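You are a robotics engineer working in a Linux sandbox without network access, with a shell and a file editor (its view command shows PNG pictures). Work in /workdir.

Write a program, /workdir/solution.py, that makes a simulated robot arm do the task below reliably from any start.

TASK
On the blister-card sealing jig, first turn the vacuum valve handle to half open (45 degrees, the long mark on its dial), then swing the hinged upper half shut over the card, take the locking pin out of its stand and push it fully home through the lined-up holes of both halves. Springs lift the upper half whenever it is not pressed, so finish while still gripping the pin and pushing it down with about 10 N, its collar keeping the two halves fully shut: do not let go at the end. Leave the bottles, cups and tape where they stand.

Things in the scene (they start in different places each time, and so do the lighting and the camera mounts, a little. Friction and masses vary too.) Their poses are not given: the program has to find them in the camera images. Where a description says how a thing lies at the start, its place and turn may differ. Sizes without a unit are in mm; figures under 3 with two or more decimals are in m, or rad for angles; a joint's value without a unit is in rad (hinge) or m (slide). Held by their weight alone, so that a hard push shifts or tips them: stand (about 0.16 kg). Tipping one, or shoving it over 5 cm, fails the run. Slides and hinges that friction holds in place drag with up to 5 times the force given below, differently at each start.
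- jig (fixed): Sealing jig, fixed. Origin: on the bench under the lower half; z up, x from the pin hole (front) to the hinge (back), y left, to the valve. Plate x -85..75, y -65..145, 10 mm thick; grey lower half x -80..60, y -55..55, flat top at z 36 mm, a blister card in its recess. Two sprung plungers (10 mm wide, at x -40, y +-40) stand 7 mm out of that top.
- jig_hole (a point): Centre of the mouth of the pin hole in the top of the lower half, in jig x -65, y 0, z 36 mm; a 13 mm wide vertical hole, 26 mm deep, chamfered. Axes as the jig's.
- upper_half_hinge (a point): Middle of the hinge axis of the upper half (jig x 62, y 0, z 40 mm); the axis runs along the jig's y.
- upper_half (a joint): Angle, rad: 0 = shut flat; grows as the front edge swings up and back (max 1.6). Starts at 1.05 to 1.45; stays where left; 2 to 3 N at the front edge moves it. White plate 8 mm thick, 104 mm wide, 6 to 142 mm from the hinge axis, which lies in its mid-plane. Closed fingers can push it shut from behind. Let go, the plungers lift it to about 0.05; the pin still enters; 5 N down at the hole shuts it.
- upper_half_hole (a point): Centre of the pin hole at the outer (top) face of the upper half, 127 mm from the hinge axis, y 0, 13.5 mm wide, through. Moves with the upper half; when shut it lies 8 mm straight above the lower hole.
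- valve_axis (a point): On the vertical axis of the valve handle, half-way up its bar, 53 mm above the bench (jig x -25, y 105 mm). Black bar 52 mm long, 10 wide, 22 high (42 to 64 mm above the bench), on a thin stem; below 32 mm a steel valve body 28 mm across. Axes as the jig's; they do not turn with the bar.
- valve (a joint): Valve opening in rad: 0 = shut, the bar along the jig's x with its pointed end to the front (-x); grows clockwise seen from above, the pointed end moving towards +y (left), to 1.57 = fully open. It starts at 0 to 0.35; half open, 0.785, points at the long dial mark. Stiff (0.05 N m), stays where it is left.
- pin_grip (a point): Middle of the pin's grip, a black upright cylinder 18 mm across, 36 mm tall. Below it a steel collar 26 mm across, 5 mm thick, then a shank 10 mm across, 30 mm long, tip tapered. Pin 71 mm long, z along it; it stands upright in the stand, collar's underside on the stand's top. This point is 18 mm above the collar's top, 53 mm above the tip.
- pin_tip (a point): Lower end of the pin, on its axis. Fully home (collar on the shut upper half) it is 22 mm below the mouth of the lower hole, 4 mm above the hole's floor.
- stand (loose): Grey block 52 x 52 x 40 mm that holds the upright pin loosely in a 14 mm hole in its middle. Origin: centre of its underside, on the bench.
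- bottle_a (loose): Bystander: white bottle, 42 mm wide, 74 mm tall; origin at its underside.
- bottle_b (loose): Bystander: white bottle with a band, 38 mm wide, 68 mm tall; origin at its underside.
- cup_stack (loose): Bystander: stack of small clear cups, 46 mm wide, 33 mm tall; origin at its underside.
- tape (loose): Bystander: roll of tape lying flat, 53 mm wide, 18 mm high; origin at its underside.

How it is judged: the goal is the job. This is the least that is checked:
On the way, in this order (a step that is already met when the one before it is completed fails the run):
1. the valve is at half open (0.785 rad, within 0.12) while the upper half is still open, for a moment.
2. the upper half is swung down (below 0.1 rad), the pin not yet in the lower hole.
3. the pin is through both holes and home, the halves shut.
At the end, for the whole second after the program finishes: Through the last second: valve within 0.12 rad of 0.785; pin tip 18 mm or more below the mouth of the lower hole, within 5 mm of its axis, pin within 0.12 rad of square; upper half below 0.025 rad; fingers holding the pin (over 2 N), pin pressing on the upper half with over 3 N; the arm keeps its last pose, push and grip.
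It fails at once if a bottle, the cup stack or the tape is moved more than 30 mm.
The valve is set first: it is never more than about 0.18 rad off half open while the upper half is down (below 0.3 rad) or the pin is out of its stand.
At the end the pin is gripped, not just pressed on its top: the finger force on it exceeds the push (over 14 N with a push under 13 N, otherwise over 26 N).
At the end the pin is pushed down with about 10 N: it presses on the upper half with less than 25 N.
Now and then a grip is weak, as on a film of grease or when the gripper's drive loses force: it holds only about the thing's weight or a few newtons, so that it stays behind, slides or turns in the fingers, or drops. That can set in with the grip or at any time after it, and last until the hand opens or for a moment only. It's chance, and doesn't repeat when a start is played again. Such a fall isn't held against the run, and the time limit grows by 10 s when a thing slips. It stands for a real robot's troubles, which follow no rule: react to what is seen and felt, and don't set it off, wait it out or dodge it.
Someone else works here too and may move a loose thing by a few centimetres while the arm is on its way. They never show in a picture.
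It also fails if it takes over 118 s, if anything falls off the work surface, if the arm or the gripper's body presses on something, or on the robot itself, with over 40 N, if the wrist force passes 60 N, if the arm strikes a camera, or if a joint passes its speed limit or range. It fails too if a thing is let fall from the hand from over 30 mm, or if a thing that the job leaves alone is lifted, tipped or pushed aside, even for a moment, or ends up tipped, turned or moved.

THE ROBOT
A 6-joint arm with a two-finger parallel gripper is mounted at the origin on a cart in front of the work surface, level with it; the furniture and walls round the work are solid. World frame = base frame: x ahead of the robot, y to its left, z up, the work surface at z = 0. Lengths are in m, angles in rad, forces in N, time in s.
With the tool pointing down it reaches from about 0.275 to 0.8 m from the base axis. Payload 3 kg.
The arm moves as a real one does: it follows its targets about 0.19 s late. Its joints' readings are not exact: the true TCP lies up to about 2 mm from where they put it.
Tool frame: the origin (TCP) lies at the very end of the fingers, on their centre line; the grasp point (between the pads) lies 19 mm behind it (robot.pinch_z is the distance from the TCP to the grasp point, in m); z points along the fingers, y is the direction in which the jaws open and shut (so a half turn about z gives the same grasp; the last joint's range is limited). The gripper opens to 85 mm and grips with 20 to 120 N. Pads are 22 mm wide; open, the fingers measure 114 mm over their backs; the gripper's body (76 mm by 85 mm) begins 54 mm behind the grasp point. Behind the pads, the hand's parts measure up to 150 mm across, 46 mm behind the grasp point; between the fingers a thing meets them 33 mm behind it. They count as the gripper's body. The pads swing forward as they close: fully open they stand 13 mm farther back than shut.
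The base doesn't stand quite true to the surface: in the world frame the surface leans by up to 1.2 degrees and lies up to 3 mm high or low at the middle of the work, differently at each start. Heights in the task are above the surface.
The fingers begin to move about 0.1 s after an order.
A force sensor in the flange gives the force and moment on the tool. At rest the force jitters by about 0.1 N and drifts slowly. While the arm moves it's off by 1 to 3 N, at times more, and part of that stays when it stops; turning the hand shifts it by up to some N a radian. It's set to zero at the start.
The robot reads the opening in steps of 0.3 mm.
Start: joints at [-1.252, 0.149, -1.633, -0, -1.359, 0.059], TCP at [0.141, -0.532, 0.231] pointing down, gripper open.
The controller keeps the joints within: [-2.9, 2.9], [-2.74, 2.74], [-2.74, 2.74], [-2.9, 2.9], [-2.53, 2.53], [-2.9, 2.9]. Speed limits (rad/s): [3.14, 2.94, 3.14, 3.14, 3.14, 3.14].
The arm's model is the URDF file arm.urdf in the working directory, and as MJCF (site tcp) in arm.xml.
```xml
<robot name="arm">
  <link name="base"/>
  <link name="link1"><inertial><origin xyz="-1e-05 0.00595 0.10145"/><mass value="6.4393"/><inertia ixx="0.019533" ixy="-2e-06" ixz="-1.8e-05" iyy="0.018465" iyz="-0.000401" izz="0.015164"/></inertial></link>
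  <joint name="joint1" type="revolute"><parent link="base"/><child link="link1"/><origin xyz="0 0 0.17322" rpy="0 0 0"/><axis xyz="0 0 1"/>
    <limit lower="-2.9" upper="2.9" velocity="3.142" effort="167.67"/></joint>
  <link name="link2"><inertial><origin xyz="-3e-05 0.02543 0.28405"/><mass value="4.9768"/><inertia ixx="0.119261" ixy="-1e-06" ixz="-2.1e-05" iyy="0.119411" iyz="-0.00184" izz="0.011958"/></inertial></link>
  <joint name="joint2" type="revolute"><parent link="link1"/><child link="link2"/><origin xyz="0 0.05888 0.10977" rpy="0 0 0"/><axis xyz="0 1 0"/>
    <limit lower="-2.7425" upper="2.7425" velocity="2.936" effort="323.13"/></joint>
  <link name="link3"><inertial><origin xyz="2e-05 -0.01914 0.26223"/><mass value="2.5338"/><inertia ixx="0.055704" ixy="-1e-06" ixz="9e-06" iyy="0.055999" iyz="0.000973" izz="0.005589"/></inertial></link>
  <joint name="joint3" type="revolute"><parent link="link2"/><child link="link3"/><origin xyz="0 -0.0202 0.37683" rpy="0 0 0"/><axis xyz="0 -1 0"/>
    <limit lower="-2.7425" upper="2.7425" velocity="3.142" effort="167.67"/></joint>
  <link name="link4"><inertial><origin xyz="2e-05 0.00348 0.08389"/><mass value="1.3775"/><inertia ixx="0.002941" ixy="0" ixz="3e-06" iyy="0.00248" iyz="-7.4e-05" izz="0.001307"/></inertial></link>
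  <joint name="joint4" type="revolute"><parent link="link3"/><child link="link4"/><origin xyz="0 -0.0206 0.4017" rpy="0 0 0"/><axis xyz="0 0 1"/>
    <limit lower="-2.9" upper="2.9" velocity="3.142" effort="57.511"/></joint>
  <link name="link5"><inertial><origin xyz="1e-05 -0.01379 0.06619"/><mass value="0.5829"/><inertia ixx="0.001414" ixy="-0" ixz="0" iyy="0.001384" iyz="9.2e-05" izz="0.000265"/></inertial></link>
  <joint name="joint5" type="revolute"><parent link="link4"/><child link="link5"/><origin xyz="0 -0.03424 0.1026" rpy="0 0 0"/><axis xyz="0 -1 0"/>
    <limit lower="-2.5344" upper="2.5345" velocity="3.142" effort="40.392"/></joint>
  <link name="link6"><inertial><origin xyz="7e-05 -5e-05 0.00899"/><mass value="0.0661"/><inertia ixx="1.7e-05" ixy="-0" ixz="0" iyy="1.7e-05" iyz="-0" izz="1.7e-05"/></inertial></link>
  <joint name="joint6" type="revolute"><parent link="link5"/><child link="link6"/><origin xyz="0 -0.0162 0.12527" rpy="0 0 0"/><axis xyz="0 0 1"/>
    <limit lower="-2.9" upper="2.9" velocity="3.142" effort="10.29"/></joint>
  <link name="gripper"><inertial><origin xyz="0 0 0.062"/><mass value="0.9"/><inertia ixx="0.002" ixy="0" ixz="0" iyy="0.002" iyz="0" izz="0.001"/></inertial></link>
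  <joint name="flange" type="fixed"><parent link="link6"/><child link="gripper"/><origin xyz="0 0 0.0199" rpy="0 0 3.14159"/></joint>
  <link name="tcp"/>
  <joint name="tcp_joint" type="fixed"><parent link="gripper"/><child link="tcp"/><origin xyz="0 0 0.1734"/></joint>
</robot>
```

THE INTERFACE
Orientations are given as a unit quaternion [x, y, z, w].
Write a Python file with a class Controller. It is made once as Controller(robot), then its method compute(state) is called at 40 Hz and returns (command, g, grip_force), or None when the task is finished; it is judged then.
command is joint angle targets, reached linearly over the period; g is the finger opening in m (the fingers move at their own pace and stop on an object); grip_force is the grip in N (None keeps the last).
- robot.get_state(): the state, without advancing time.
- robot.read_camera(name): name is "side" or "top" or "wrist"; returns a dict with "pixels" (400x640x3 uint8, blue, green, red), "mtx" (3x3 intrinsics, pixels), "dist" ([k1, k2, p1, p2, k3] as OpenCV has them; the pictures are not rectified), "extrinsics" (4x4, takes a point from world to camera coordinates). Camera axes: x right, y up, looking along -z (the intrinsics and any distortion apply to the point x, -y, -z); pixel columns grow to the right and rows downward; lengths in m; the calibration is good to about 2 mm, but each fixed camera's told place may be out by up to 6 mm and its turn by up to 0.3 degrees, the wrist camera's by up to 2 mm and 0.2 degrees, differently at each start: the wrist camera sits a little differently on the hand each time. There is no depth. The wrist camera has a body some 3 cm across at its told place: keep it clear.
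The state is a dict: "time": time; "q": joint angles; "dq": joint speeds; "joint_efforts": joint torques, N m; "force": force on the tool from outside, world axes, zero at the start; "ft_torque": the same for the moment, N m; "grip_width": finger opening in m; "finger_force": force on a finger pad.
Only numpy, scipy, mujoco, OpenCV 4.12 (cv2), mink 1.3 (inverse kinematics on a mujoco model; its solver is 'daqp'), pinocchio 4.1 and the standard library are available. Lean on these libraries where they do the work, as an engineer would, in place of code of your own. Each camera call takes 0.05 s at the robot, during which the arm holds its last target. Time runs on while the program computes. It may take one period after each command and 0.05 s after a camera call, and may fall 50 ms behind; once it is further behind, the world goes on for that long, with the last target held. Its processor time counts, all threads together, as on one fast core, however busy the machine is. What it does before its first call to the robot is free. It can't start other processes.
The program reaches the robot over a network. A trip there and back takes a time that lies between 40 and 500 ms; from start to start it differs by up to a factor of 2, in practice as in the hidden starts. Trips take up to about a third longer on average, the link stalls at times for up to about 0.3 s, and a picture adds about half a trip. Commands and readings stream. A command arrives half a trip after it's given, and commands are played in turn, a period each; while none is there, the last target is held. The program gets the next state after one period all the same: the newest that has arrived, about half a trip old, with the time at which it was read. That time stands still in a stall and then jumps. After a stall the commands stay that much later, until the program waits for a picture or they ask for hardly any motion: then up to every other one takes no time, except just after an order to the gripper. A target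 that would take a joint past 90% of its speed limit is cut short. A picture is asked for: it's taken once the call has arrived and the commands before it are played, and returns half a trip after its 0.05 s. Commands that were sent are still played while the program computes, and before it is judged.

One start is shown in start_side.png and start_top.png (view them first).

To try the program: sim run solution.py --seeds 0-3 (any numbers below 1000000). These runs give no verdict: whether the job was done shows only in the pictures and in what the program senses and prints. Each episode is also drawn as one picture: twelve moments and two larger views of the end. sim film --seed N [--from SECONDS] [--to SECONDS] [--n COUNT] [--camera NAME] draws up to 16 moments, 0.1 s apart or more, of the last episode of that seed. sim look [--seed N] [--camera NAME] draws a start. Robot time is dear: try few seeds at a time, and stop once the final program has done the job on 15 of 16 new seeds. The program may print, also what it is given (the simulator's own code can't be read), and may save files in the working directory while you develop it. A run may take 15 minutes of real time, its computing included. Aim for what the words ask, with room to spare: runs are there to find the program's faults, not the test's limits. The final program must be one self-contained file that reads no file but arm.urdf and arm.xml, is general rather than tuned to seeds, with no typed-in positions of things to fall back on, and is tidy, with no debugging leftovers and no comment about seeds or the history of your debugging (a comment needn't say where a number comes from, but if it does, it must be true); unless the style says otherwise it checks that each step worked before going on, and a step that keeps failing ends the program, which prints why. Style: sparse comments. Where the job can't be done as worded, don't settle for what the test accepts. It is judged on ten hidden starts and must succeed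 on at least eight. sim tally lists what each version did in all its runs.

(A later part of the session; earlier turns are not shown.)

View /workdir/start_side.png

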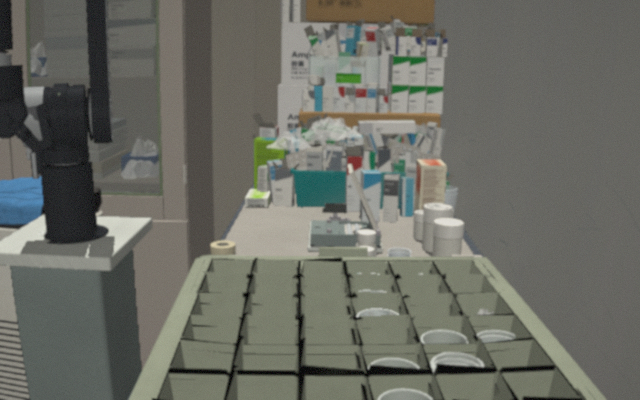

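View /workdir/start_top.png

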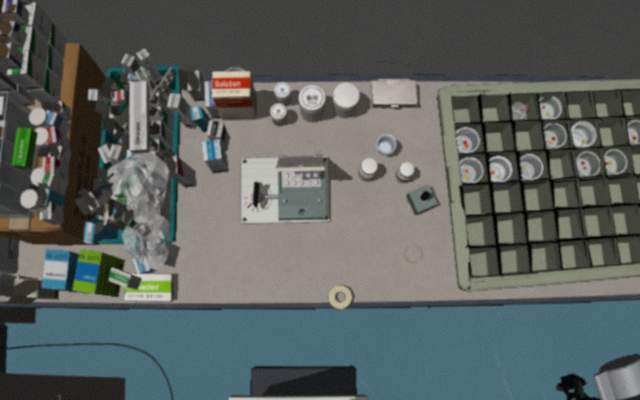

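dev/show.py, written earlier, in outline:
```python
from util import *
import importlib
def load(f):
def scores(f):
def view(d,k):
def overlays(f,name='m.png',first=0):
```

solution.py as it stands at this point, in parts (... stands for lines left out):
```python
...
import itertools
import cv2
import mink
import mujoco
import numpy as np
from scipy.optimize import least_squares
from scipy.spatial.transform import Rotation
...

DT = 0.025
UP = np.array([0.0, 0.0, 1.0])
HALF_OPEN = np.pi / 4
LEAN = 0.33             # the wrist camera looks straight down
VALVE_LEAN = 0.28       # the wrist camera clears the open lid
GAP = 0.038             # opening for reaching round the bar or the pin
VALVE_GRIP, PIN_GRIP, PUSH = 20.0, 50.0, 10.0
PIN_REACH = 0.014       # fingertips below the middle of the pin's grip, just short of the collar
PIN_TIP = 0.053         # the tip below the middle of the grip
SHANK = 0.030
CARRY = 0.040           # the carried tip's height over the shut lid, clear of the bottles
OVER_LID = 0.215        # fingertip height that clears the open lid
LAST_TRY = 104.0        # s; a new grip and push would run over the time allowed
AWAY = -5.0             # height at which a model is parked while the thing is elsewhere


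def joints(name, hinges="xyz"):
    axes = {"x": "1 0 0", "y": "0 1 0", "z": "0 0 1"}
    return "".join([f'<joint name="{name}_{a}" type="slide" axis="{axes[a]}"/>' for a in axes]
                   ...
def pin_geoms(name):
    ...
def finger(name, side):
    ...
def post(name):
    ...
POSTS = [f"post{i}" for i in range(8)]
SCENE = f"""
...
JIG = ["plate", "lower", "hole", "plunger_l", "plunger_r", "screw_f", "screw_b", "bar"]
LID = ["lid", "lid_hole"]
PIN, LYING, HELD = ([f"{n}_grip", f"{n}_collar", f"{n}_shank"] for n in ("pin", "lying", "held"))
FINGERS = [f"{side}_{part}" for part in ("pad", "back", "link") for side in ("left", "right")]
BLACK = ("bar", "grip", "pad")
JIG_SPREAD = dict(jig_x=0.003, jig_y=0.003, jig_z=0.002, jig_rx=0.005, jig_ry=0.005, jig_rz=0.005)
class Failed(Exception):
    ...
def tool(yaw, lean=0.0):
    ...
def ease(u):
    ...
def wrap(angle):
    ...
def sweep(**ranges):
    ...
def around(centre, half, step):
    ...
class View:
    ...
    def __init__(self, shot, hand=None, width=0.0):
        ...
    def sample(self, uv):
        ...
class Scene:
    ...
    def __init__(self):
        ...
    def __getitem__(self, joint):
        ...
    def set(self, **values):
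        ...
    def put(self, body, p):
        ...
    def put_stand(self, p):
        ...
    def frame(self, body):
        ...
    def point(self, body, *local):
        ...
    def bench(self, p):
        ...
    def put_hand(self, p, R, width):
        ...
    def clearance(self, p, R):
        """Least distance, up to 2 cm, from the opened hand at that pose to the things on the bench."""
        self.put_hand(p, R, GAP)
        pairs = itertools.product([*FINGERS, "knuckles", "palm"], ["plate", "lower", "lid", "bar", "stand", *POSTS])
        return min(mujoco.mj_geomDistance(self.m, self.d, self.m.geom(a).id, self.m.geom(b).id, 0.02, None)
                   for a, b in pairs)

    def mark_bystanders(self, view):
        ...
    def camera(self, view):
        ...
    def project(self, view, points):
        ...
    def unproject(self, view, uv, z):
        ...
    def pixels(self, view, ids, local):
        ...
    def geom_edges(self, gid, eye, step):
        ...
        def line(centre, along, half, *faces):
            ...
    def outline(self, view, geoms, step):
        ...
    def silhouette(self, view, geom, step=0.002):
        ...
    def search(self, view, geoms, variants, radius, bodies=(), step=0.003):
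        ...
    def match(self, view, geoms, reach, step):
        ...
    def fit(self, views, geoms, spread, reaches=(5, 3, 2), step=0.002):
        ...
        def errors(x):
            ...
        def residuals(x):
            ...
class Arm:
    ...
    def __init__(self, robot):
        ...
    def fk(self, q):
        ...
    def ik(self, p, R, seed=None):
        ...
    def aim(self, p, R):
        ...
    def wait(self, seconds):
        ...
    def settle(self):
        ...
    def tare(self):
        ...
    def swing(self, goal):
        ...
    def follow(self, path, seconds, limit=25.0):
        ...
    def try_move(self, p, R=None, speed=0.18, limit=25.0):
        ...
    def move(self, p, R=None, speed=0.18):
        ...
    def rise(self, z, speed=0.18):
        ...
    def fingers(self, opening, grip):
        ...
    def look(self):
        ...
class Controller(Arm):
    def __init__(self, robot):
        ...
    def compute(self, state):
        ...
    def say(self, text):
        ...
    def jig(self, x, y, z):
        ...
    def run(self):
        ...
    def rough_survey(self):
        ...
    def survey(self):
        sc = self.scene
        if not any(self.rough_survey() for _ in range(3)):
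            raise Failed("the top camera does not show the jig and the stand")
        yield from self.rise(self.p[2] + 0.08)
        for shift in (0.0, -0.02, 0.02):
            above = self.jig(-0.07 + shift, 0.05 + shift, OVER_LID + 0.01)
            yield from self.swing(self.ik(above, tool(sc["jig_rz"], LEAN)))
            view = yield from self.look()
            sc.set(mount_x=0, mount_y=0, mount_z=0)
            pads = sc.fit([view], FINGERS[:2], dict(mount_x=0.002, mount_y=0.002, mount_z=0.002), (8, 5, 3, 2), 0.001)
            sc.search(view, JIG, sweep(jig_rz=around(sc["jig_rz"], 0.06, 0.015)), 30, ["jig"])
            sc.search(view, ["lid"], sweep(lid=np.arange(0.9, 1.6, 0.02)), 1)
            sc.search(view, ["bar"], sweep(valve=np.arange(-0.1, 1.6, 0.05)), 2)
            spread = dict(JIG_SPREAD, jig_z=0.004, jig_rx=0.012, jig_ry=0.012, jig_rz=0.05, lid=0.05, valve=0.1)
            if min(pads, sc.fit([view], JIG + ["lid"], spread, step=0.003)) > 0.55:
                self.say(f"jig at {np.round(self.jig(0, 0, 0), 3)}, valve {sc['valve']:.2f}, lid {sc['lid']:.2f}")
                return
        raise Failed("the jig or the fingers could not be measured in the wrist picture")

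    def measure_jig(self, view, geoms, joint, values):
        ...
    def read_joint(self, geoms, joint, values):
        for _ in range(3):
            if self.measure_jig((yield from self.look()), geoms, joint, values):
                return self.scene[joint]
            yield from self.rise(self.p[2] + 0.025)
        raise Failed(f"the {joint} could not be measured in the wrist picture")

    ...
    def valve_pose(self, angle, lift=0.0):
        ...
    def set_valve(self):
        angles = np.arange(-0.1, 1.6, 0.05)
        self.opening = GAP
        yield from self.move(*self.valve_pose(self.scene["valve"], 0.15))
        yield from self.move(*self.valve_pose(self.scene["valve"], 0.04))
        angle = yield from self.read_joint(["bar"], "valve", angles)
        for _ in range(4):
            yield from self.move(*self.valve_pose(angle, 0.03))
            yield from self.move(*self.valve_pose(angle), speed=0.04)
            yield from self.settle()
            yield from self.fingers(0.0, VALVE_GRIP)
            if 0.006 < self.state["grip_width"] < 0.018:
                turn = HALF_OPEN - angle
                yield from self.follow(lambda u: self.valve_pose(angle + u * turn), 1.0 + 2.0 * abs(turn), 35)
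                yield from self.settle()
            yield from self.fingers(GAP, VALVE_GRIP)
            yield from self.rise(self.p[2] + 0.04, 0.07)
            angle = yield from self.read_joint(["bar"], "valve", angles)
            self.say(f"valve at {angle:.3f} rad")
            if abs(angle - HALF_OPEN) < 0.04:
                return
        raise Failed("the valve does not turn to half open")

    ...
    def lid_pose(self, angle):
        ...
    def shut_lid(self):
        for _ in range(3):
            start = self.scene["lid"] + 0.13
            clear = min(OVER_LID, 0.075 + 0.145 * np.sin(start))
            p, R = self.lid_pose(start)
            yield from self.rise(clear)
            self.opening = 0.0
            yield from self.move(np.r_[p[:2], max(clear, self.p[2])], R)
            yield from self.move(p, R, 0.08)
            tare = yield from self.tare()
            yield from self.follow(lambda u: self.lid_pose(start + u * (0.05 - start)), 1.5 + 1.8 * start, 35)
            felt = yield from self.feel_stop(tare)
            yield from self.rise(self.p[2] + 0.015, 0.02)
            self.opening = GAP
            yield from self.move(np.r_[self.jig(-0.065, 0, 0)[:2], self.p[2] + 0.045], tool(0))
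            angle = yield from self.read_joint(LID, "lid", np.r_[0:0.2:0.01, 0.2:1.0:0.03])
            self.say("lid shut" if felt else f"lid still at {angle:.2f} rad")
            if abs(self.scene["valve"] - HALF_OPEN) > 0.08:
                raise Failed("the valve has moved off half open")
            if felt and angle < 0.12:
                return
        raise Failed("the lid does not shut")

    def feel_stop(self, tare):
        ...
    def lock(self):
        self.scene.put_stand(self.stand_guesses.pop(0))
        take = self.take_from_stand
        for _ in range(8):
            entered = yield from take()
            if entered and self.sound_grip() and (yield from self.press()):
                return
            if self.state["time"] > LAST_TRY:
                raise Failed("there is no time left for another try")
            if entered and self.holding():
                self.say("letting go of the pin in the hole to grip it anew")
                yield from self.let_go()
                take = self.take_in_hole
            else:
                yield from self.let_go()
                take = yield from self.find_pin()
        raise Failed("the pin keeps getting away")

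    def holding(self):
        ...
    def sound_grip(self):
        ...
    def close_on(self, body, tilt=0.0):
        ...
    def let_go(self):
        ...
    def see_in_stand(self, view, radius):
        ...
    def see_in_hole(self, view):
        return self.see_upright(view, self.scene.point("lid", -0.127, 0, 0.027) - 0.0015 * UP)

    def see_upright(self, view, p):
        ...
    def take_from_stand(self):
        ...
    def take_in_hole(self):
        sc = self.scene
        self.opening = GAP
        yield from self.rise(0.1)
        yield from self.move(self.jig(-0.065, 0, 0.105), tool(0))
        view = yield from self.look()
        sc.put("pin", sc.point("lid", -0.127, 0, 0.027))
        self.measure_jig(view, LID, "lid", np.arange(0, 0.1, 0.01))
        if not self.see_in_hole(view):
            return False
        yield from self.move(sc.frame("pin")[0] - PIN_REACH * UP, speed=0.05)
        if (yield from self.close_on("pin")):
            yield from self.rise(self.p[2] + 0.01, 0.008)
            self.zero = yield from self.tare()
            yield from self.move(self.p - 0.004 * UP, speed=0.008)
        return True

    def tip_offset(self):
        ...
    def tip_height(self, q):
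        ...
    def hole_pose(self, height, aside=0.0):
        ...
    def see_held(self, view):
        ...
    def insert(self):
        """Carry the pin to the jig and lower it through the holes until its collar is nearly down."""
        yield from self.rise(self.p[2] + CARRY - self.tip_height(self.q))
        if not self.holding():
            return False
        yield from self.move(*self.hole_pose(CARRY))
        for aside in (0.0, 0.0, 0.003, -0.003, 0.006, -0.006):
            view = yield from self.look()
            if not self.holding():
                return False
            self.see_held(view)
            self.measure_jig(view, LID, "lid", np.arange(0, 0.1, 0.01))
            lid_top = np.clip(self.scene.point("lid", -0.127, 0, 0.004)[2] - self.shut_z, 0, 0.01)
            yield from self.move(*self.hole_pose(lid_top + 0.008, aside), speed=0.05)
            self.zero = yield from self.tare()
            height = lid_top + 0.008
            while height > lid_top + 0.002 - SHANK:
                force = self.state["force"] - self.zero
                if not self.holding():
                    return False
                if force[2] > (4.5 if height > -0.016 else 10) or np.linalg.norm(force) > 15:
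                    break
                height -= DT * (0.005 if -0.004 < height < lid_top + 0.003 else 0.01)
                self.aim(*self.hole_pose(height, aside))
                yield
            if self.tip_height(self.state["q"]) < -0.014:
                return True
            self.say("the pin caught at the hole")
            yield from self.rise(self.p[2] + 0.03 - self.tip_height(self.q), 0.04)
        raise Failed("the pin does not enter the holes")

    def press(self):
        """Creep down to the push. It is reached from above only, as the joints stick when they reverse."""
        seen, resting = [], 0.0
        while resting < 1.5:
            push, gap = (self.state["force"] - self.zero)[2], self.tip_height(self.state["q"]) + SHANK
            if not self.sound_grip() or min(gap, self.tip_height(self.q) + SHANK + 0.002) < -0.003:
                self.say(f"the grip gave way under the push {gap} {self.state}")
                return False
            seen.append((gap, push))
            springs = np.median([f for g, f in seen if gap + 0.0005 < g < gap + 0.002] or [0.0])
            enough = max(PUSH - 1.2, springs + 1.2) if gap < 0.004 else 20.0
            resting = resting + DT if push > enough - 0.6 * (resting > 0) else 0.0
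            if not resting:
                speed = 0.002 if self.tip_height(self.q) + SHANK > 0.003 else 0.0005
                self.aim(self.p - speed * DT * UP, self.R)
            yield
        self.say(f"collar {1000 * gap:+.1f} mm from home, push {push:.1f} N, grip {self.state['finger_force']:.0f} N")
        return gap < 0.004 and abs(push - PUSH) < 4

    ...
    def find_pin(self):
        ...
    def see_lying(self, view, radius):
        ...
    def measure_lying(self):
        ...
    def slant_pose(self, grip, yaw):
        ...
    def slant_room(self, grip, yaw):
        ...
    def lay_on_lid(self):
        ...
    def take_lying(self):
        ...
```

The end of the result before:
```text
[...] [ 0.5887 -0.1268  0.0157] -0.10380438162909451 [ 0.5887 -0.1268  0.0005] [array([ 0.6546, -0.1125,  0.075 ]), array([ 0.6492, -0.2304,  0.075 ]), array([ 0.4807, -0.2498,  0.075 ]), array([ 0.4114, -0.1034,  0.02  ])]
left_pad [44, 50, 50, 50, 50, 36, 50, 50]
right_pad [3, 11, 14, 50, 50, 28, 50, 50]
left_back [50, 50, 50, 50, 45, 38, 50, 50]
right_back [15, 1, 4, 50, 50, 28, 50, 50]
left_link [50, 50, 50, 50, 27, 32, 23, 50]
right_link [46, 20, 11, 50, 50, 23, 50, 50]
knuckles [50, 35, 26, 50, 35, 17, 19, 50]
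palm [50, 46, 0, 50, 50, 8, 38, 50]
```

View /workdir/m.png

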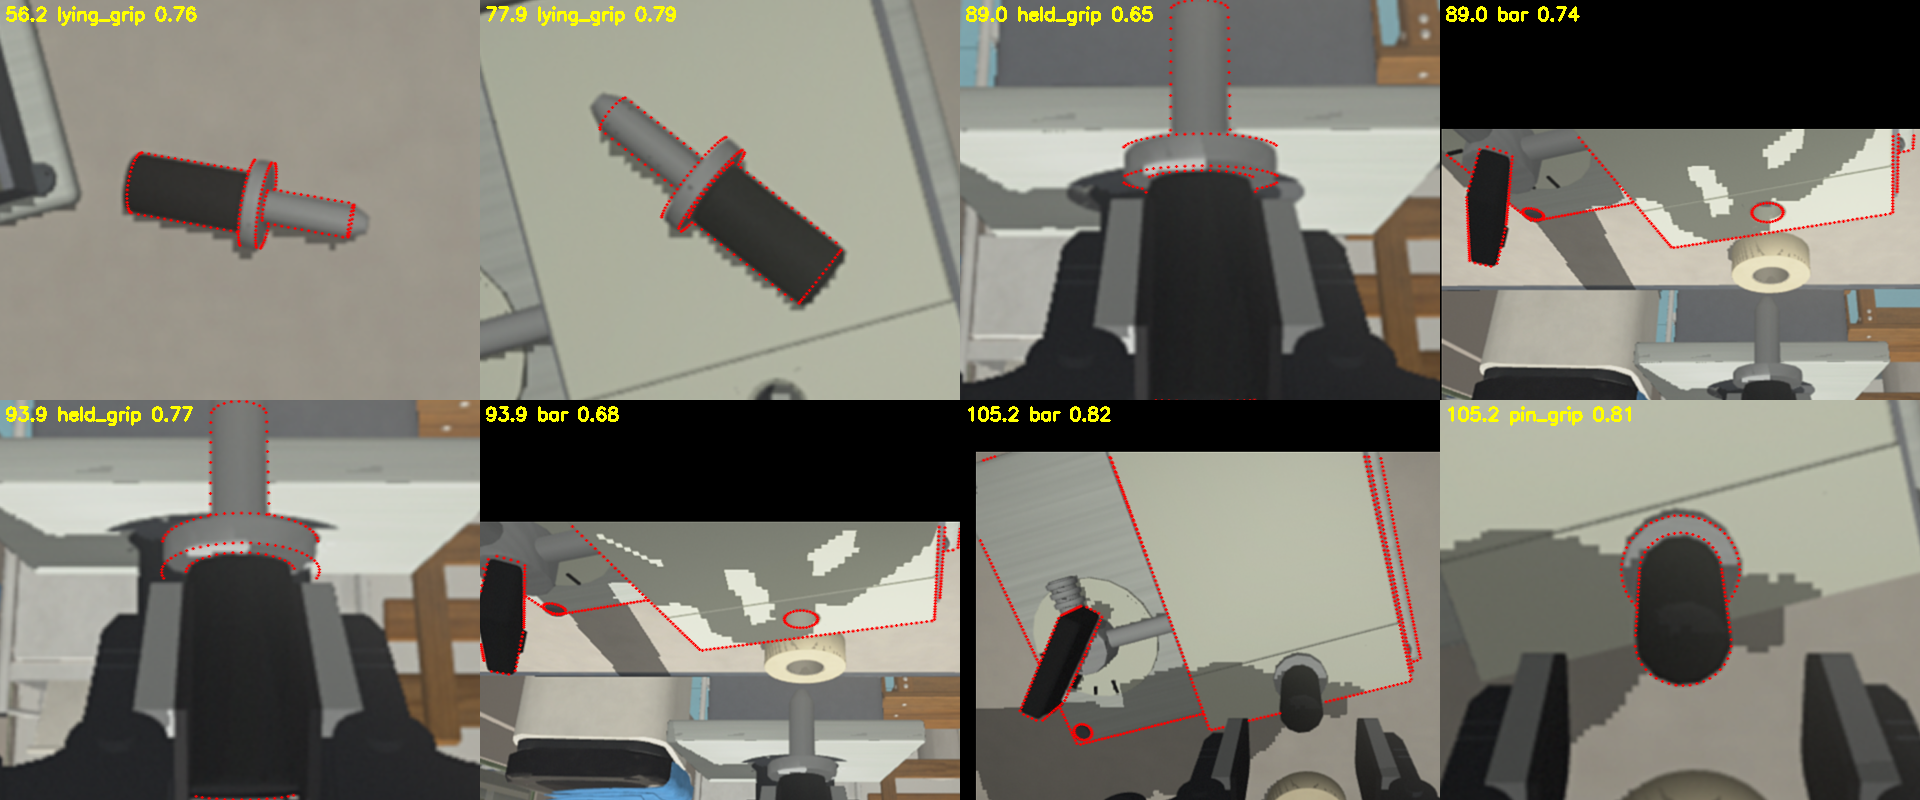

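```bash
cd /workdir; python - <<'E'
s=open('solution.py').read()
def rep(a,b,n=1):
    global s
    assert s.count(a)==n,(s.count(a),a)
    s=s.replace(a,b)
def between(a,b,new):
    global s
    i=s.index(a);j=s.index(b,i) if b else len(s);s=s[:i]+new+s[j:]
rep('''        self.put_hand(p, R, GAP)
''','''        self.put_hand(p, R, NARROW_GAP)
''')
rep('''        return min(mujoco.mj_geomDistance(self.m, self.d, self.m.geom(a).id, self.m.geom(b).id, 0.02, None)
                   for a, b in pairs)
''','''        # An exact zero is what MuJoCo returns for some pairs of boxes that are well apart.
        return min(mujoco.mj_geomDistance(self.m, self.d, self.m.geom(a).id, self.m.geom(b).id, 0.02, None) or 0.02
                   for a, b in pairs)
''')
rep('''VALVE_GRIP, PIN_GRIP''','''NARROW_GAP = 0.028      # the same for a lying pin, which may be close to other things
VALVE_GRIP, PIN_GRIP''')
rep('''        self.opening = GAP
        return share > 0.4''','''        self.opening = NARROW_GAP
        return share > 0.4''')
rep('''        for _ in range(3):
            start = self.scene["lid"] + 0.13
''','''        start = 1.56
        for _ in range(3):
''')
rep('''                return
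        raise Failed("the lid does not shut")''','''                return
            start = angle + 0.13
        raise Failed("the lid does not shut")''')
rep('''> LAST_TRY:''','''> LAST_TRY + (0 if self.sound_grip() else 10):''')
rep('''LAST_TRY = 104.0        # s; a new grip and push would run over the time allowed''','''LAST_TRY = 104.0        # s; later a new grip and push would run over time, but a slip allows 10 s more''')
rep('''        return self.see_upright(view, self.scene.point("lid", -0.127, 0, 0.027) - 0.0015 * UP)
''','''        return self.see_upright(view, self.in_hole())

    def lid_lift(self):
        """How far the springs hold the lid up at the hole."""
        return np.clip(self.scene.point("lid", -0.127, 0, 0.004)[2] - self.shut_z, 0, 0.008)

    def in_hole(self):
        return np.r_[self.jig(-0.065, 0, 0.06)[:2], self.shut_z + self.lid_lift() + PIN_TIP - SHANK]
''')
rep('''sc.put("pin", sc.point("lid", -0.127, 0, 0.027))''','''sc.put("pin", self.in_hole())''')
between('''            lid_top = np.clip''','''            self.say("the pin caught''','''            start = self.lid_lift() + 0.006
            yield from self.move(*self.hole_pose(start, aside), speed=0.04)
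            self.zero = yield from self.tare()
            for height in np.arange(start, start - SHANK - 0.002, -0.007 * DT):
                force = self.state["force"] - self.zero
                if not self.holding():
                    return False
                if force[2] > (4.5 if height > -0.016 else 9) or np.linalg.norm(force) > 15:
                    break
                self.aim(*self.hole_pose(height, aside))
                yield
            else:
                return True
            if self.tip_height(self.state["q"]) < -0.014:
                return True
''')
rep('''f"the grip gave way under the push {gap} {self.state}"''','''"the grip gave way under the push"''')
rep('step=0.003)) > 0.55','step=0.003)) > 0.5')
open('solution.py','w').write(s)
E
python - <<E
import sys;sys.path.insert(0,'dev')
from show import *
d=load('data/r_19948_2406.pkl');c=Controller(None);sc=c.scene;sc.d.qpos[:]=d['fits'][-1][4];sc.set()
g=sc.frame('lying')[0];print(sc.clearance(g-.006*UP,tool(.04)))
E
(cat solution.py dev/log.py dev/drop.py) > dev/try.py; sim run dev/try.py --seeds 0;(cat solution.py dev/log.py) > dev/try.py; sim run dev/try.py --seeds 4-8
```

```text
0.006043057282667649
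seed 0: ran (116.35 s, 7.67 s of it while the program computed)
  peaks (forces smoothed over 0.04 s; joint_speed as a share of its limit): {'wrist_N': 24.04, 'joint_speed': 0.56}
  printed:
    data/r_20190_2502.pkl
      5.2 s  jig at [ 0.577 -0.024  0.   ], valve 0.23, lid 1.46
     15.5 s  valve at 0.770 rad
     30.7 s  lid shut
     45.1 s  DROPPED
     47.5 s  looking for the pin
     55.8 s  the pin lies at [ 0.59  -0.127  0.016], pointing -3.10 rad
     75.6 s  the pin lies at [ 0.551 -0.029  0.059], pointing 0.85 rad
     90.4 s  the pin caught at the hole
     95.8 s  the pin caught at the hole
    100.8 s  the pin caught at the hole
    106.6 s  the pin caught at the hole
    114.8 s  stopped: there is no time left for another try
seed 0 drawn, picture: /workdir/pics/film_28_0.png
1 run
seed 4: ran (62.6 s, 4.1 s of it while the program computed)
  peaks (forces smoothed over 0.04 s; joint_speed as a share of its limit): {'wrist_N': 28.14, 'joint_speed': 0.52}
  printed:
    data/r_20344_2522.pkl
      5.8 s  jig at [0.592 0.04  0.002], valve 0.13, lid 1.44
     16.3 s  valve at 0.779 rad
     31.1 s  lid shut
     61.1 s  collar -0.6 mm from home, push 10.4 N, grip 50 N
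seed 5: ran (64.29 s, 4.21 s of it while the program computed)
  peaks (forces smoothed over 0.04 s; joint_speed as a share of its limit): {'wrist_N': 27.63, 'joint_speed': 0.51}
  printed:
    data/r_20344_2525.pkl
      6.0 s  jig at [0.582 0.063 0.   ], valve 0.30, lid 1.36
     16.7 s  valve at 0.779 rad
     31.3 s  lid shut
     62.7 s  collar -0.6 mm from home, push 10.3 N, grip 50 N
seed 6: ran (62.38 s, 4.41 s of it while the program computed)
  peaks (forces smoothed over 0.04 s; joint_speed as a share of its limit): {'wrist_N': 22.72, 'joint_speed': 0.53}
  printed:
    data/r_20344_2528.pkl
      5.6 s  jig at [ 0.552  0.037 -0.   ], valve 0.04, lid 1.41
     16.1 s  valve at 0.773 rad
     30.5 s  lid shut
     60.9 s  collar -0.8 mm from home, push 10.4 N, grip 50 N
seed 7: ran (62.01 s, 4.46 s of it while the program computed)
  peaks (forces smoothed over 0.04 s; joint_speed as a share of its limit): {'wrist_N': 18.2, 'joint_speed': 0.52}
  printed:
    data/r_20344_2527.pkl
      5.5 s  jig at [ 0.614 -0.001  0.001], valve 0.20, lid 1.41
     15.4 s  valve at 0.779 rad
     29.8 s  lid shut
     60.5 s  collar -1.3 mm from home, push 12.0 N, grip 50 N
seed 8: ran (77.73 s, 5.38 s of it while the program computed)
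  peaks (forces smoothed over 0.04 s; joint_speed as a share of its limit): {'wrist_N': 18.34, 'joint_speed': 0.5}
  printed:
    data/r_20416_2557.pkl
      5.6 s  jig at [ 0.537  0.024 -0.001], valve 0.21, lid 1.22
     16.3 s  valve at 0.780 rad
     31.1 s  lid shut
     42.9 s  looking for the pin
     76.3 s  collar -0.7 mm from home, push 10.4 N, grip 50 N
seed 4 drawn, picture: /workdir/pics/film_33_4.png
seed 5 drawn, picture: /workdir/pics/film_33_5.png
seed 6 drawn, picture: /workdir/pics/film_33_6.png
seed 7 drawn, picture: /workdir/pics/film_33_7.png
seed 8 drawn, picture: /workdir/pics/film_33_8.png
5 run
```

```bash
cd /workdir; python - <<E
import sys;sys.path.insert(0,'dev')
from show import *
for f in ('data/r_20190_2502.pkl','data/r_19949_2405.pkl','data/r_19739_2289.pkl'):
    d=load(f);c=Controller(None);sc=c.scene;print(f)
    for k,n,g,r,q in d['fits']:
        if k!='fit' or n<4: continue
        sc.d.qpos[:]=q;sc.set()
        if g[0]=='held_grip': print(n,'held',round(r,2),np.round([sc[j] for j in('held_x','held_y','held_z','held_ry')],4),c.tip_offset())
        if g[0]=='bar': print(n,'hole',round(r,2),c.jig(-.065,0,.044),round(sc['lid'],3))
        if g[0]=='lying_grip': print(n,'lying',sc.frame('lying')[0],sc['lying_ry'])
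for f in ('data/r_20416_2557.pkl','data/r_20344_2525.pkl'): scores(f)
E
python dev/show.py data/r_20190_2502.pkl 87 115 14; echo; python dev/show.py data/r_20416_2557.pkl 36 43 12; python dev/show.py data/r_20190_2502.pkl 10
```

View /workdir/m.png

```text
data/r_20190_2502.pkl
4 hole 0.88 [ 0.5142 -0.006   0.0457] 0.024
9 lying [ 0.5896 -0.1267  0.0157] -0.10439264681685043
11 lying [ 0.5512 -0.0294  0.0592] -0.1095057749371348
12 held 0.5 [-0.0035  0.0001  0.0078 -0.9834] [ 0.0406 -0.0001  0.0215]
12 hole 0.85 [ 0.5146 -0.0064  0.0462] 0.014
13 held 0.53 [-0.0034  0.0007  0.008  -0.984 ] [ 0.0408 -0.0007  0.0213]
13 hole 0.83 [ 0.5145 -0.0064  0.0462] 0.012
14 held 0.52 [-0.0033  0.0007  0.008  -0.9848] [ 0.0408 -0.0007  0.0213]
14 hole 0.8 [ 0.5144 -0.0063  0.0462] 0.012
15 held 0.54 [-0.0033  0.0007  0.008  -0.983 ] [ 0.0408 -0.0007  0.0213]
15 hole 0.82 [ 0.5143 -0.0063  0.0461] 0.012
16 held 0.52 [-0.0034  0.0007  0.008  -0.9816] [ 0.0407 -0.0007  0.0214]
16 hole 0.81 [ 0.5145 -0.0063  0.0462] 0.012
data/r_19949_2405.pkl
4 hole 0.79 [0.5222 0.001  0.0453] 0.012
9 lying [ 0.5211 -0.1001  0.0137] -0.10436889026369409
11 lying [0.5661 0.0014 0.0567] -0.09650582369102984
12 held 0.65 [-0.0042  0.0001  0.0066 -0.9352] [ 0.0385 -0.0001  0.0249]
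12 hole 0.74 [0.5226 0.0006 0.0439] 0.014
13 held 0.77 [-0.003   0.0001  0.0101 -0.7356] [ 0.0326 -0.0001  0.0292]
13 hole 0.68 [0.5228 0.0006 0.0441] 0.011
14 hole 0.82 [0.5219 0.0007 0.0444] 0.012
data/r_19739_2289.pkl
4 hole 0.82 [0.5294 0.0571 0.0454] 0.025
9 lying [ 0.4864 -0.0548  0.0168] -0.09948815571253444
11 lying [ 0.5158 -0.1224  0.0167] -0.10742957292278923
12 held 0.75 [-0.004   0.0006  0.0065 -0.7765] [ 0.0331 -0.0006  0.0313]
12 hole 0.77 [0.5292 0.057  0.0454] 0.015
13 hole 0.8 [0.5292 0.0572 0.0453] 0.021
14 hole 0.81 [0.5291 0.0572 0.0453] 0.02
f1:left_pa=0.88 s1:plate=0.97 s1:lid=0.83 s1:bar=1.13 f1:plate=0.81 s2:bar=1.21 f2:bar=0.82 s3:bar=1.14 f3:bar=0.85 s4:lid=0.62 f4:bar=0.71 s5:stand=1.30 f5:stand=0.97 s5:pin_gri=1.08 f5:pin_gri=0.78 s6:stand=1.40 f6:stand=0.99 s6:pin_gri=1.21 f6:pin_gri=0.74 s7:stand=1.35 f7:stand=0.98 s7:pin_gri=1.25 f7:pin_gri=0.83 s8:stand=1.28 f8:stand=0.98 s8:pin_gri=1.10 f8:pin_gri=0.80 s9:stand=1.23 f9:stand=1.00 s9:pin_gri=1.18 f9:pin_gri=0.73 s10:held_gr=1.10 f10:held_gr=0.72 s10:lid=0.69 f10:bar=0.78
f1:left_pa=0.91 s1:plate=0.99 s1:lid=0.56 s1:bar=1.14 f1:plate=0.71 s2:bar=1.21 f2:bar=0.79 s3:bar=1.11 f3:bar=0.84 s4:lid=0.78 f4:bar=0.79 s5:stand=1.30 f5:stand=0.99 s5:pin_gri=1.06 f5:pin_gri=0.75 s6:stand=1.63 f6:stand=0.99 s6:pin_gri=1.26 f6:pin_gri=0.76 s7:held_gr=1.23 f7:held_gr=0.74 s7:lid=0.79 f7:bar=0.83
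87.32 [513.6  -7.  134.8] [513.6  -7.  134.9] [0. 0. 0.] [-0.04 -0.34  0.15] 15.4 48.8
87.66 [512.8  -7.  127.1] [513.6  -7.  134.9] [0.1 0.1 0.1] [-0.05 -0.33  0.15] 15.4 48.8
88.01 [511.   -7.1 108.6] [513.2  -6.9 130.4] [0.4 0.1 1.4] [-0.02 -0.32  0.13] 15.4 48.8
88.37 [510.1  -7.1  99.8] [511.4  -6.8 112.7] [0.8 0.4 0.8] [-0.03 -0.37  0.15] 15.4 48.8
88.72 [510.1  -7.1  99.7] [510.1  -6.7 100.5] [1.2 1.  0.7] [-0.03 -0.41  0.14] 15.4 48.8
89.07 [510.1  -7.1  99.7] [510.1  -6.7  99.9] [0.8 0.4 0.8] [-0.03 -0.38  0.14] 15.4 48.8
89.42 [510.1  -7.1  97.2] [510.1  -6.7  99.7] [1.1 0.3 0.5] [-0.03 -0.39  0.15] 15.4 48.8
89.77 [510.1  -7.1  94.8] [509.6  -6.7  98.4] [0.9 0.6 0.2] [-0.03 -0.4   0.13] 15.4 48.8
90.12 [510.1  -7.1  92.3] [509.7  -6.7  96. ] [0.9 0.8 0.8] [-0.01 -0.4   0.13] 15.4 48.8
90.46 [510.1  -7.   91.1] [509.9  -6.7  94.1] [1.4 0.4 8.4] [-0.    0.82  0.14] 15.4 49.2
90.82 [510.1  -7.  103. ] [510.   -6.7  93.6] [ 1.5  0.8 16.5] [0.   2.01 0.14] 15.4 49.7
91.17 [510.1  -7.  120.2] [509.9  -6.7  94. ] [0.7 0.7 5.7] [-0.02  0.35  0.15] 15.4 49.2
91.52 [510.1  -7.  123.6] [510.8  -6.8 115.3] [ 1.7  0.2 -0.3] [-0.03 -0.4   0.14] 15.4 48.8
91.87 [510.1  -7.  123.6] [510.6  -6.5 123.3] [ 1.2 -0.3 -0.2] [-0.05 -0.42  0.16] 15.4 48.8
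92.13 [510.1  -7.  123.6] [510.5  -6.5 123.6] [ 1.1  0.1 -0.5] [-0.04 -0.42  0.14] 15.4 48.8
93.19 [510.1  -7.1 123. ] [510.   -7.3 123.5] [1.4 0.4 0.2] [-0.04 -0.41  0.14] 15.4 48.8
93.54 [509.9  -7.4 109.7] [510.   -7.3 123.5] [1.5 0.3 0.1] [-0.03 -0.41  0.15] 15.4 48.8
93.89 [509.7  -7.7  99.6] [510.6  -7.2 118.5] [ 1.4 -0.   1.4] [-0.03 -0.37  0.14] 15.4 48.8
94.24 [509.7  -7.7  99.6] [509.4  -7.1 101. ] [1.7 0.2 1.1] [-0.01 -0.42  0.14] 15.4 48.8
94.58 [509.7  -7.7  99.6] [509.6  -7.6  99.7] [0.9 0.4 1. ] [-0.02 -0.38  0.14] 15.4 48.8
94.94 [509.7  -7.7  97.1] [509.6  -7.6  99.5] [0.6 0.9 0.9] [-0.02 -0.38  0.13] 15.4 48.8
95.29 [509.7  -7.6  94.7] [509.5  -7.6  97.6] [0.4 0.1 0.4] [-0.04 -0.38  0.18] 15.4 48.8
95.63 [509.7  -7.6  92.2] [509.5  -7.6  95.2] [0.9 0.3 0.5] [-0.02 -0.4   0.14] 15.4 48.8
95.99 [509.7  -7.6  92. ] [509.2  -7.6  93.9] [ 2.5  0.4 12.7] [0.03 1.33 0.12] 15.4 49.5
96.34 [509.7  -7.6 105.9] [509.   -7.6  93.4] [ 3.3  0.  20. ] [0.02 2.46 0.14] 15.4 49.9
96.69 [509.7  -7.6 121.6] [509.   -7.6  94.6] [0.6 0.3 0.2] [-0.04 -0.41  0.15] 15.4 48.9
97.03 [509.7  -7.6 123.6] [509.6  -7.7 116.8] [0.6 0.  0.4] [-0.04 -0.38  0.15] 15.4 48.9
98.02 [509.7  -7.6 123.3] [509.3  -8.5 123.4] [0.9 1.2 0.2] [-0.02 -0.41  0.13] 15.4 48.9
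98.37 [511.2  -7.7 111.6] [509.3  -8.5 123.4] [1.5 1.  0.2] [-0.02 -0.42  0.12] 15.4 48.9
98.72 [512.6  -7.7  99.9] [511.2  -8.4 120.5] [1.3 0.2 1.3] [-0.03 -0.36  0.15] 15.4 48.9
99.07 [512.6  -7.7  99.6] [512.2  -8.3 101.8] [1.7 0.  1.9] [-0.03 -0.4   0.14] 15.4 48.9
99.42 [512.6  -7.7  99.6] [512.6  -8.3  99.9] [1.3 0.  1.5] [-0.03 -0.38  0.17] 15.4 48.9
99.77 [512.6  -7.7  97.5] [512.6  -8.3  99.6] [ 1.  -0.3  1.1] [-0.04 -0.38  0.16] 15.4 48.9
100.12 [512.6  -7.7  95. ] [512.6  -8.3  98. ] [ 0.9 -0.4  0.6] [-0.04 -0.39  0.16] 15.4 48.9
100.47 [512.6  -7.6  92.6] [512.5  -8.2  95.5] [1.  0.6 0.8] [-0.03 -0.38  0.15] 15.4 48.9
100.82 [512.6  -7.6  90.5] [512.7  -8.2  93.9] [0.9 0.5 6.4] [-0.01  0.45  0.14] 15.4 49.2
101.17 [512.6  -7.6  98.6] [512.7  -8.2  93.2] [ 3.2  0.3 15.9] [0.02 1.91 0.12] 15.4 49.6
101.52 [512.6  -7.6 116.6] [512.7  -8.2  93.2] [ 3.5  0.2 16.2] [0.03 1.9  0.12] 15.4 49.7
101.87 [512.6  -7.6 123.6] [513.2  -8.3 109.5] [ 0.8 -0.1  1.1] [-0.04 -0.39  0.14] 15.4 48.8
102.22 [512.6  -7.6 123.6] [513.3  -7.2 122.9] [0.2 0.7 0.8] [-0.03 -0.38  0.14] 15.4 48.8
102.57 [512.6  -7.6 123.6] [513.2  -7.2 123.7] [ 1.2  0.3 -0. ] [-0.04 -0.41  0.15] 15.4 48.8
103.55 [512.6  -7.6 123.5] [512.6  -7.2 123.6] [0.8 0.8 0.8] [-0.03 -0.39  0.15] 15.4 48.8
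103.90 [509.9  -7.7 112.8] [512.6  -7.2 123.6] [0.7 0.6 0.4] [-0.04 -0.4   0.15] 15.4 48.8
104.25 [506.6  -7.7 100.1] [510.4  -7.2 119.2] [0.9 0.7 1. ] [-0.03 -0.4   0.15] 15.4 48.8
104.59 [506.5  -7.7  99.6] [507.5  -7.1 104.3] [ 1.1 -0.5  0.5] [-0.04 -0.41  0.15] 15.4 48.8
104.95 [506.5  -7.7  99.6] [506.5  -7.1  99.9] [0.5 0.1 0.9] [-0.04 -0.39  0.16] 15.4 48.8
105.30 [506.5  -7.7  99.6] [506.5  -7.6  99.6] [1.1 0.4 1.4] [-0.02 -0.37  0.16] 15.4 48.8
105.65 [506.5  -7.7  97.3] [506.5  -7.6  99.6] [1.6 0.3 1.2] [-0.02 -0.39  0.13] 15.4 48.8
106.00 [506.5  -7.7  94.9] [506.5  -7.6  97.9] [1.1 1.  1.2] [-0.02 -0.39  0.14] 15.4 48.8
106.34 [506.5  -7.6  92.4] [506.4  -7.5  95.5] [1.3 0.6 1.5] [-0.02 -0.38  0.14] 15.4 48.8
106.70 [506.5  -7.6  91.7] [506.1  -7.6  94. ] [ 1.8  0.4 11.9] [0.02 1.16 0.13] 15.4 49.4
107.05 [506.5  -7.6 104.5] [505.9  -7.6  93.5] [ 3.5  0.7 20.4] [0.05 2.43 0.12] 15.4 49.9
107.40 [506.5  -7.6 120.9] [505.8  -7.6  94.3] [1.  0.7 2.4] [-0.03 -0.16  0.15] 15.4 49.0
107.75 [506.5  -7.6 123.6] [506.4  -7.7 116.2] [ 1.  -0.5  0.6] [-0.05 -0.39  0.16] 15.4 48.9
108.72 [506.5  -7.6 123.5] [506.2  -7.8 123.4] [ 0.6 -0.1  1. ] [-0.04 -0.37  0.16] 15.4 48.9
109.07 [510.4  -7.7 113.4] [506.2  -7.8 123.5] [ 0.7 -0.4  1.1] [-0.04 -0.38  0.16] 15.4 48.9
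109.42 [515.4  -7.8 100.3] [509.2  -7.7 121.5] [1.2 0.6 0.8] [-0.03 -0.37  0.14] 15.4 48.9
109.76 [515.7  -7.8  99.6] [514.1  -7.5 103. ] [0.9 0.9 1.1] [-0.02 -0.4   0.14] 15.4 48.9
110.11 [515.7  -7.8  99.6] [515.6  -7.8  99.8] [0.5 0.4 0.3] [-0.03 -0.38  0.16] 15.4 48.9
110.47 [515.7  -7.7  98. ] [515.6  -7.8  99.6] [0.8 0.8 0.3] [-0.02 -0.4   0.14] 15.4 48.9
110.82 [515.7  -7.7  95.5] [515.6  -7.8  98.4] [1.7 0.4 0.9] [-0.03 -0.39  0.14] 15.4 48.9
111.16 [515.7  -7.7  93.1] [515.6  -7.8  96.1] [1.  0.9 1. ] [-0.01 -0.38  0.13] 15.4 48.9
111.51 [515.7  -7.6  90.6] [515.6  -7.8  93.6] [1.  0.3 1. ] [-0.04 -0.39  0.15] 15.4 48.9
111.87 [515.7  -7.6  88.2] [515.6  -7.7  91.1] [0.7 0.7 0.4] [-0.04 -0.39  0.15] 15.4 48.9
112.21 [515.7  -7.6  85.7] [515.7  -7.7  88.8] [1.6 0.9 1.8] [ 0.02 -0.45  0.11] 15.4 48.9
112.57 [515.7  -7.5  83.3] [515.7  -7.7  86.3] [3.  0.5 0.8] [ 0.01 -0.52  0.09] 15.4 48.9
112.92 [515.7  -7.5  80.8] [515.7  -8.1  83.9] [2.7 2.2 1.2] [ 0.09 -0.52  0.  ] 15.4 49.0
113.27 [515.7  -7.5  78.4] [515.7  -8.   81.4] [2.7 1.1 1.8] [ 0.1  -0.47 -0.  ] 15.4 49.0
113.62 [515.7  -7.4  75.9] [515.7  -7.7  78.9] [2.1 0.8 1. ] [ 0.   -0.56  0.1 ] 15.4 49.0
113.97 [515.7  -7.4  73.5] [515.7  -7.3  76.5] [ 2.6 -0.4  0.6] [-0.03 -0.55  0.15] 15.4 49.0
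114.32 [515.7  -7.4  71. ] [515.7  -7.3  74.1] [2.4 0.3 2. ] [ 0.   -0.54  0.12] 15.4 49.0
114.67 [515.7  -7.3  68.6] [515.7  -7.3  71.6] [2.9 0.9 1.7] [ 0.01 -0.56  0.1 ] 15.4 49.0

36.00 [ 524.1 -283.6   92.5] [ 524.8 -283.7  104.2] [0. 0. 0.] [-0.    0.01 -0.07] 38.0 0.0
36.30 [ 524.1 -283.6   92.5] [ 524.5 -283.7   93.6] [ 0.2  0.2 -0.1] [ 0.   -0.02 -0.09] 38.0 0.0
37.41 [ 524.2 -283.5   88.5] [ 524.  -283.5   92.1] [ 0.2 -0.2  1. ] [ 0.02  0.01 -0.08] 38.0 0.0
37.71 [ 524.4 -283.3   71. ] [ 524.1 -283.5   89.9] [ 0.2  0.8 -0.3] [ 0.   -0.01 -0.08] 38.0 0.0
38.01 [ 524.7 -283.2   53.6] [ 524.2 -283.6   75.3] [0.2 0.6 0.8] [ 0.01  0.01 -0.07] 38.0 0.0
38.30 [ 524.7 -283.1   49.6] [ 524.2 -283.6   57. ] [-0.2  1.   0.5] [-0.   -0.01 -0.09] 38.0 0.0
38.60 [ 524.7 -283.1   49.6] [ 524.4 -283.7   50. ] [ 0.9 -0.2  0.1] [ 0.   -0.   -0.09] 38.0 0.0
38.90 [ 524.7 -283.1   49.6] [ 524.5 -283.7   49.7] [0.2 0.4 0.2] [ 0.01 -0.01 -0.08] 38.0 0.0
39.21 [ 524.7 -283.1   49.6] [ 524.4 -283.7   49.6] [0.2 0.6 0.4] [ 0.01 -0.   -0.08] 23.4 0.0
39.51 [ 524.7 -283.1   50. ] [ 524.4 -283.7   49.6] [ 0.5  0.6 -0.2] [-0.01  0.   -0.08] 17.4 11.6
39.80 [ 524.7 -283.1   58.7] [ 524.4 -283.7   49.6] [ 0.2  0.4 -0.1] [ 0.   -0.01 -0.08] 17.8 1.8
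40.10 [ 524.7 -283.1   74.5] [ 523.7 -283.4   49.6] [ 0.5 -0.2 -0.2] [-0.01 -0.03 -0.07] 17.8 1.8
40.41 [ 524.7 -283.1   83.2] [ 521.4 -282.3   59.9] [-0.   1.5 -2.1] [ 0.02 -0.02 -0.08] 17.8 1.3
40.70 [ 524.7 -283.1   93.1] [ 524.6 -282.7   77.5] [ 0.5  0.7 -1.3] [ 0.01 -0.01 -0.08] 17.8 1.8
41.00 [ 524.7 -283.1  123.9] [ 525.3 -283.1   84.3] [ 0.8 -0.1  0.9] [-0.15 -0.02 -0.08] 1.0 1.5
41.30 [ 524.7 -283.1  124. ] [ 525.  -282.9  111.7] [ 0.3  1.4 -1.5] [-0.01 -0.01 -0.08] 0.0 0.0
41.61 [ 524.7 -283.1  124. ] [ 524.9 -282.9  123.8] [ 0.5  0.4 -1.1] [-0.01 -0.01 -0.08] 0.0 0.0
41.91 [ 524.7 -283.1  124. ] [ 524.7 -282.8  123.8] [ 0.1  1.  -1. ] [-0.01 -0.01 -0.09] 7.0 0.0
42.20 [ 524.7 -283.1  124.6] [ 524.8 -282.8  123.9] [-0.3  1.1 -0.7] [-0.   -0.   -0.08] 38.0 0.0
42.51 [ 524.7 -283.1  135.8] [ 525.2 -283.   124.4] [-0.1 -0.1 -0.8] [-0.01 -0.03 -0.07] 38.0 0.0
42.81 [ 524.7 -283.1  143.9] [ 525.  -282.9  132.8] [-0.6  0.2  0.2] [-0.   -0.   -0.09] 38.0 0.0
```

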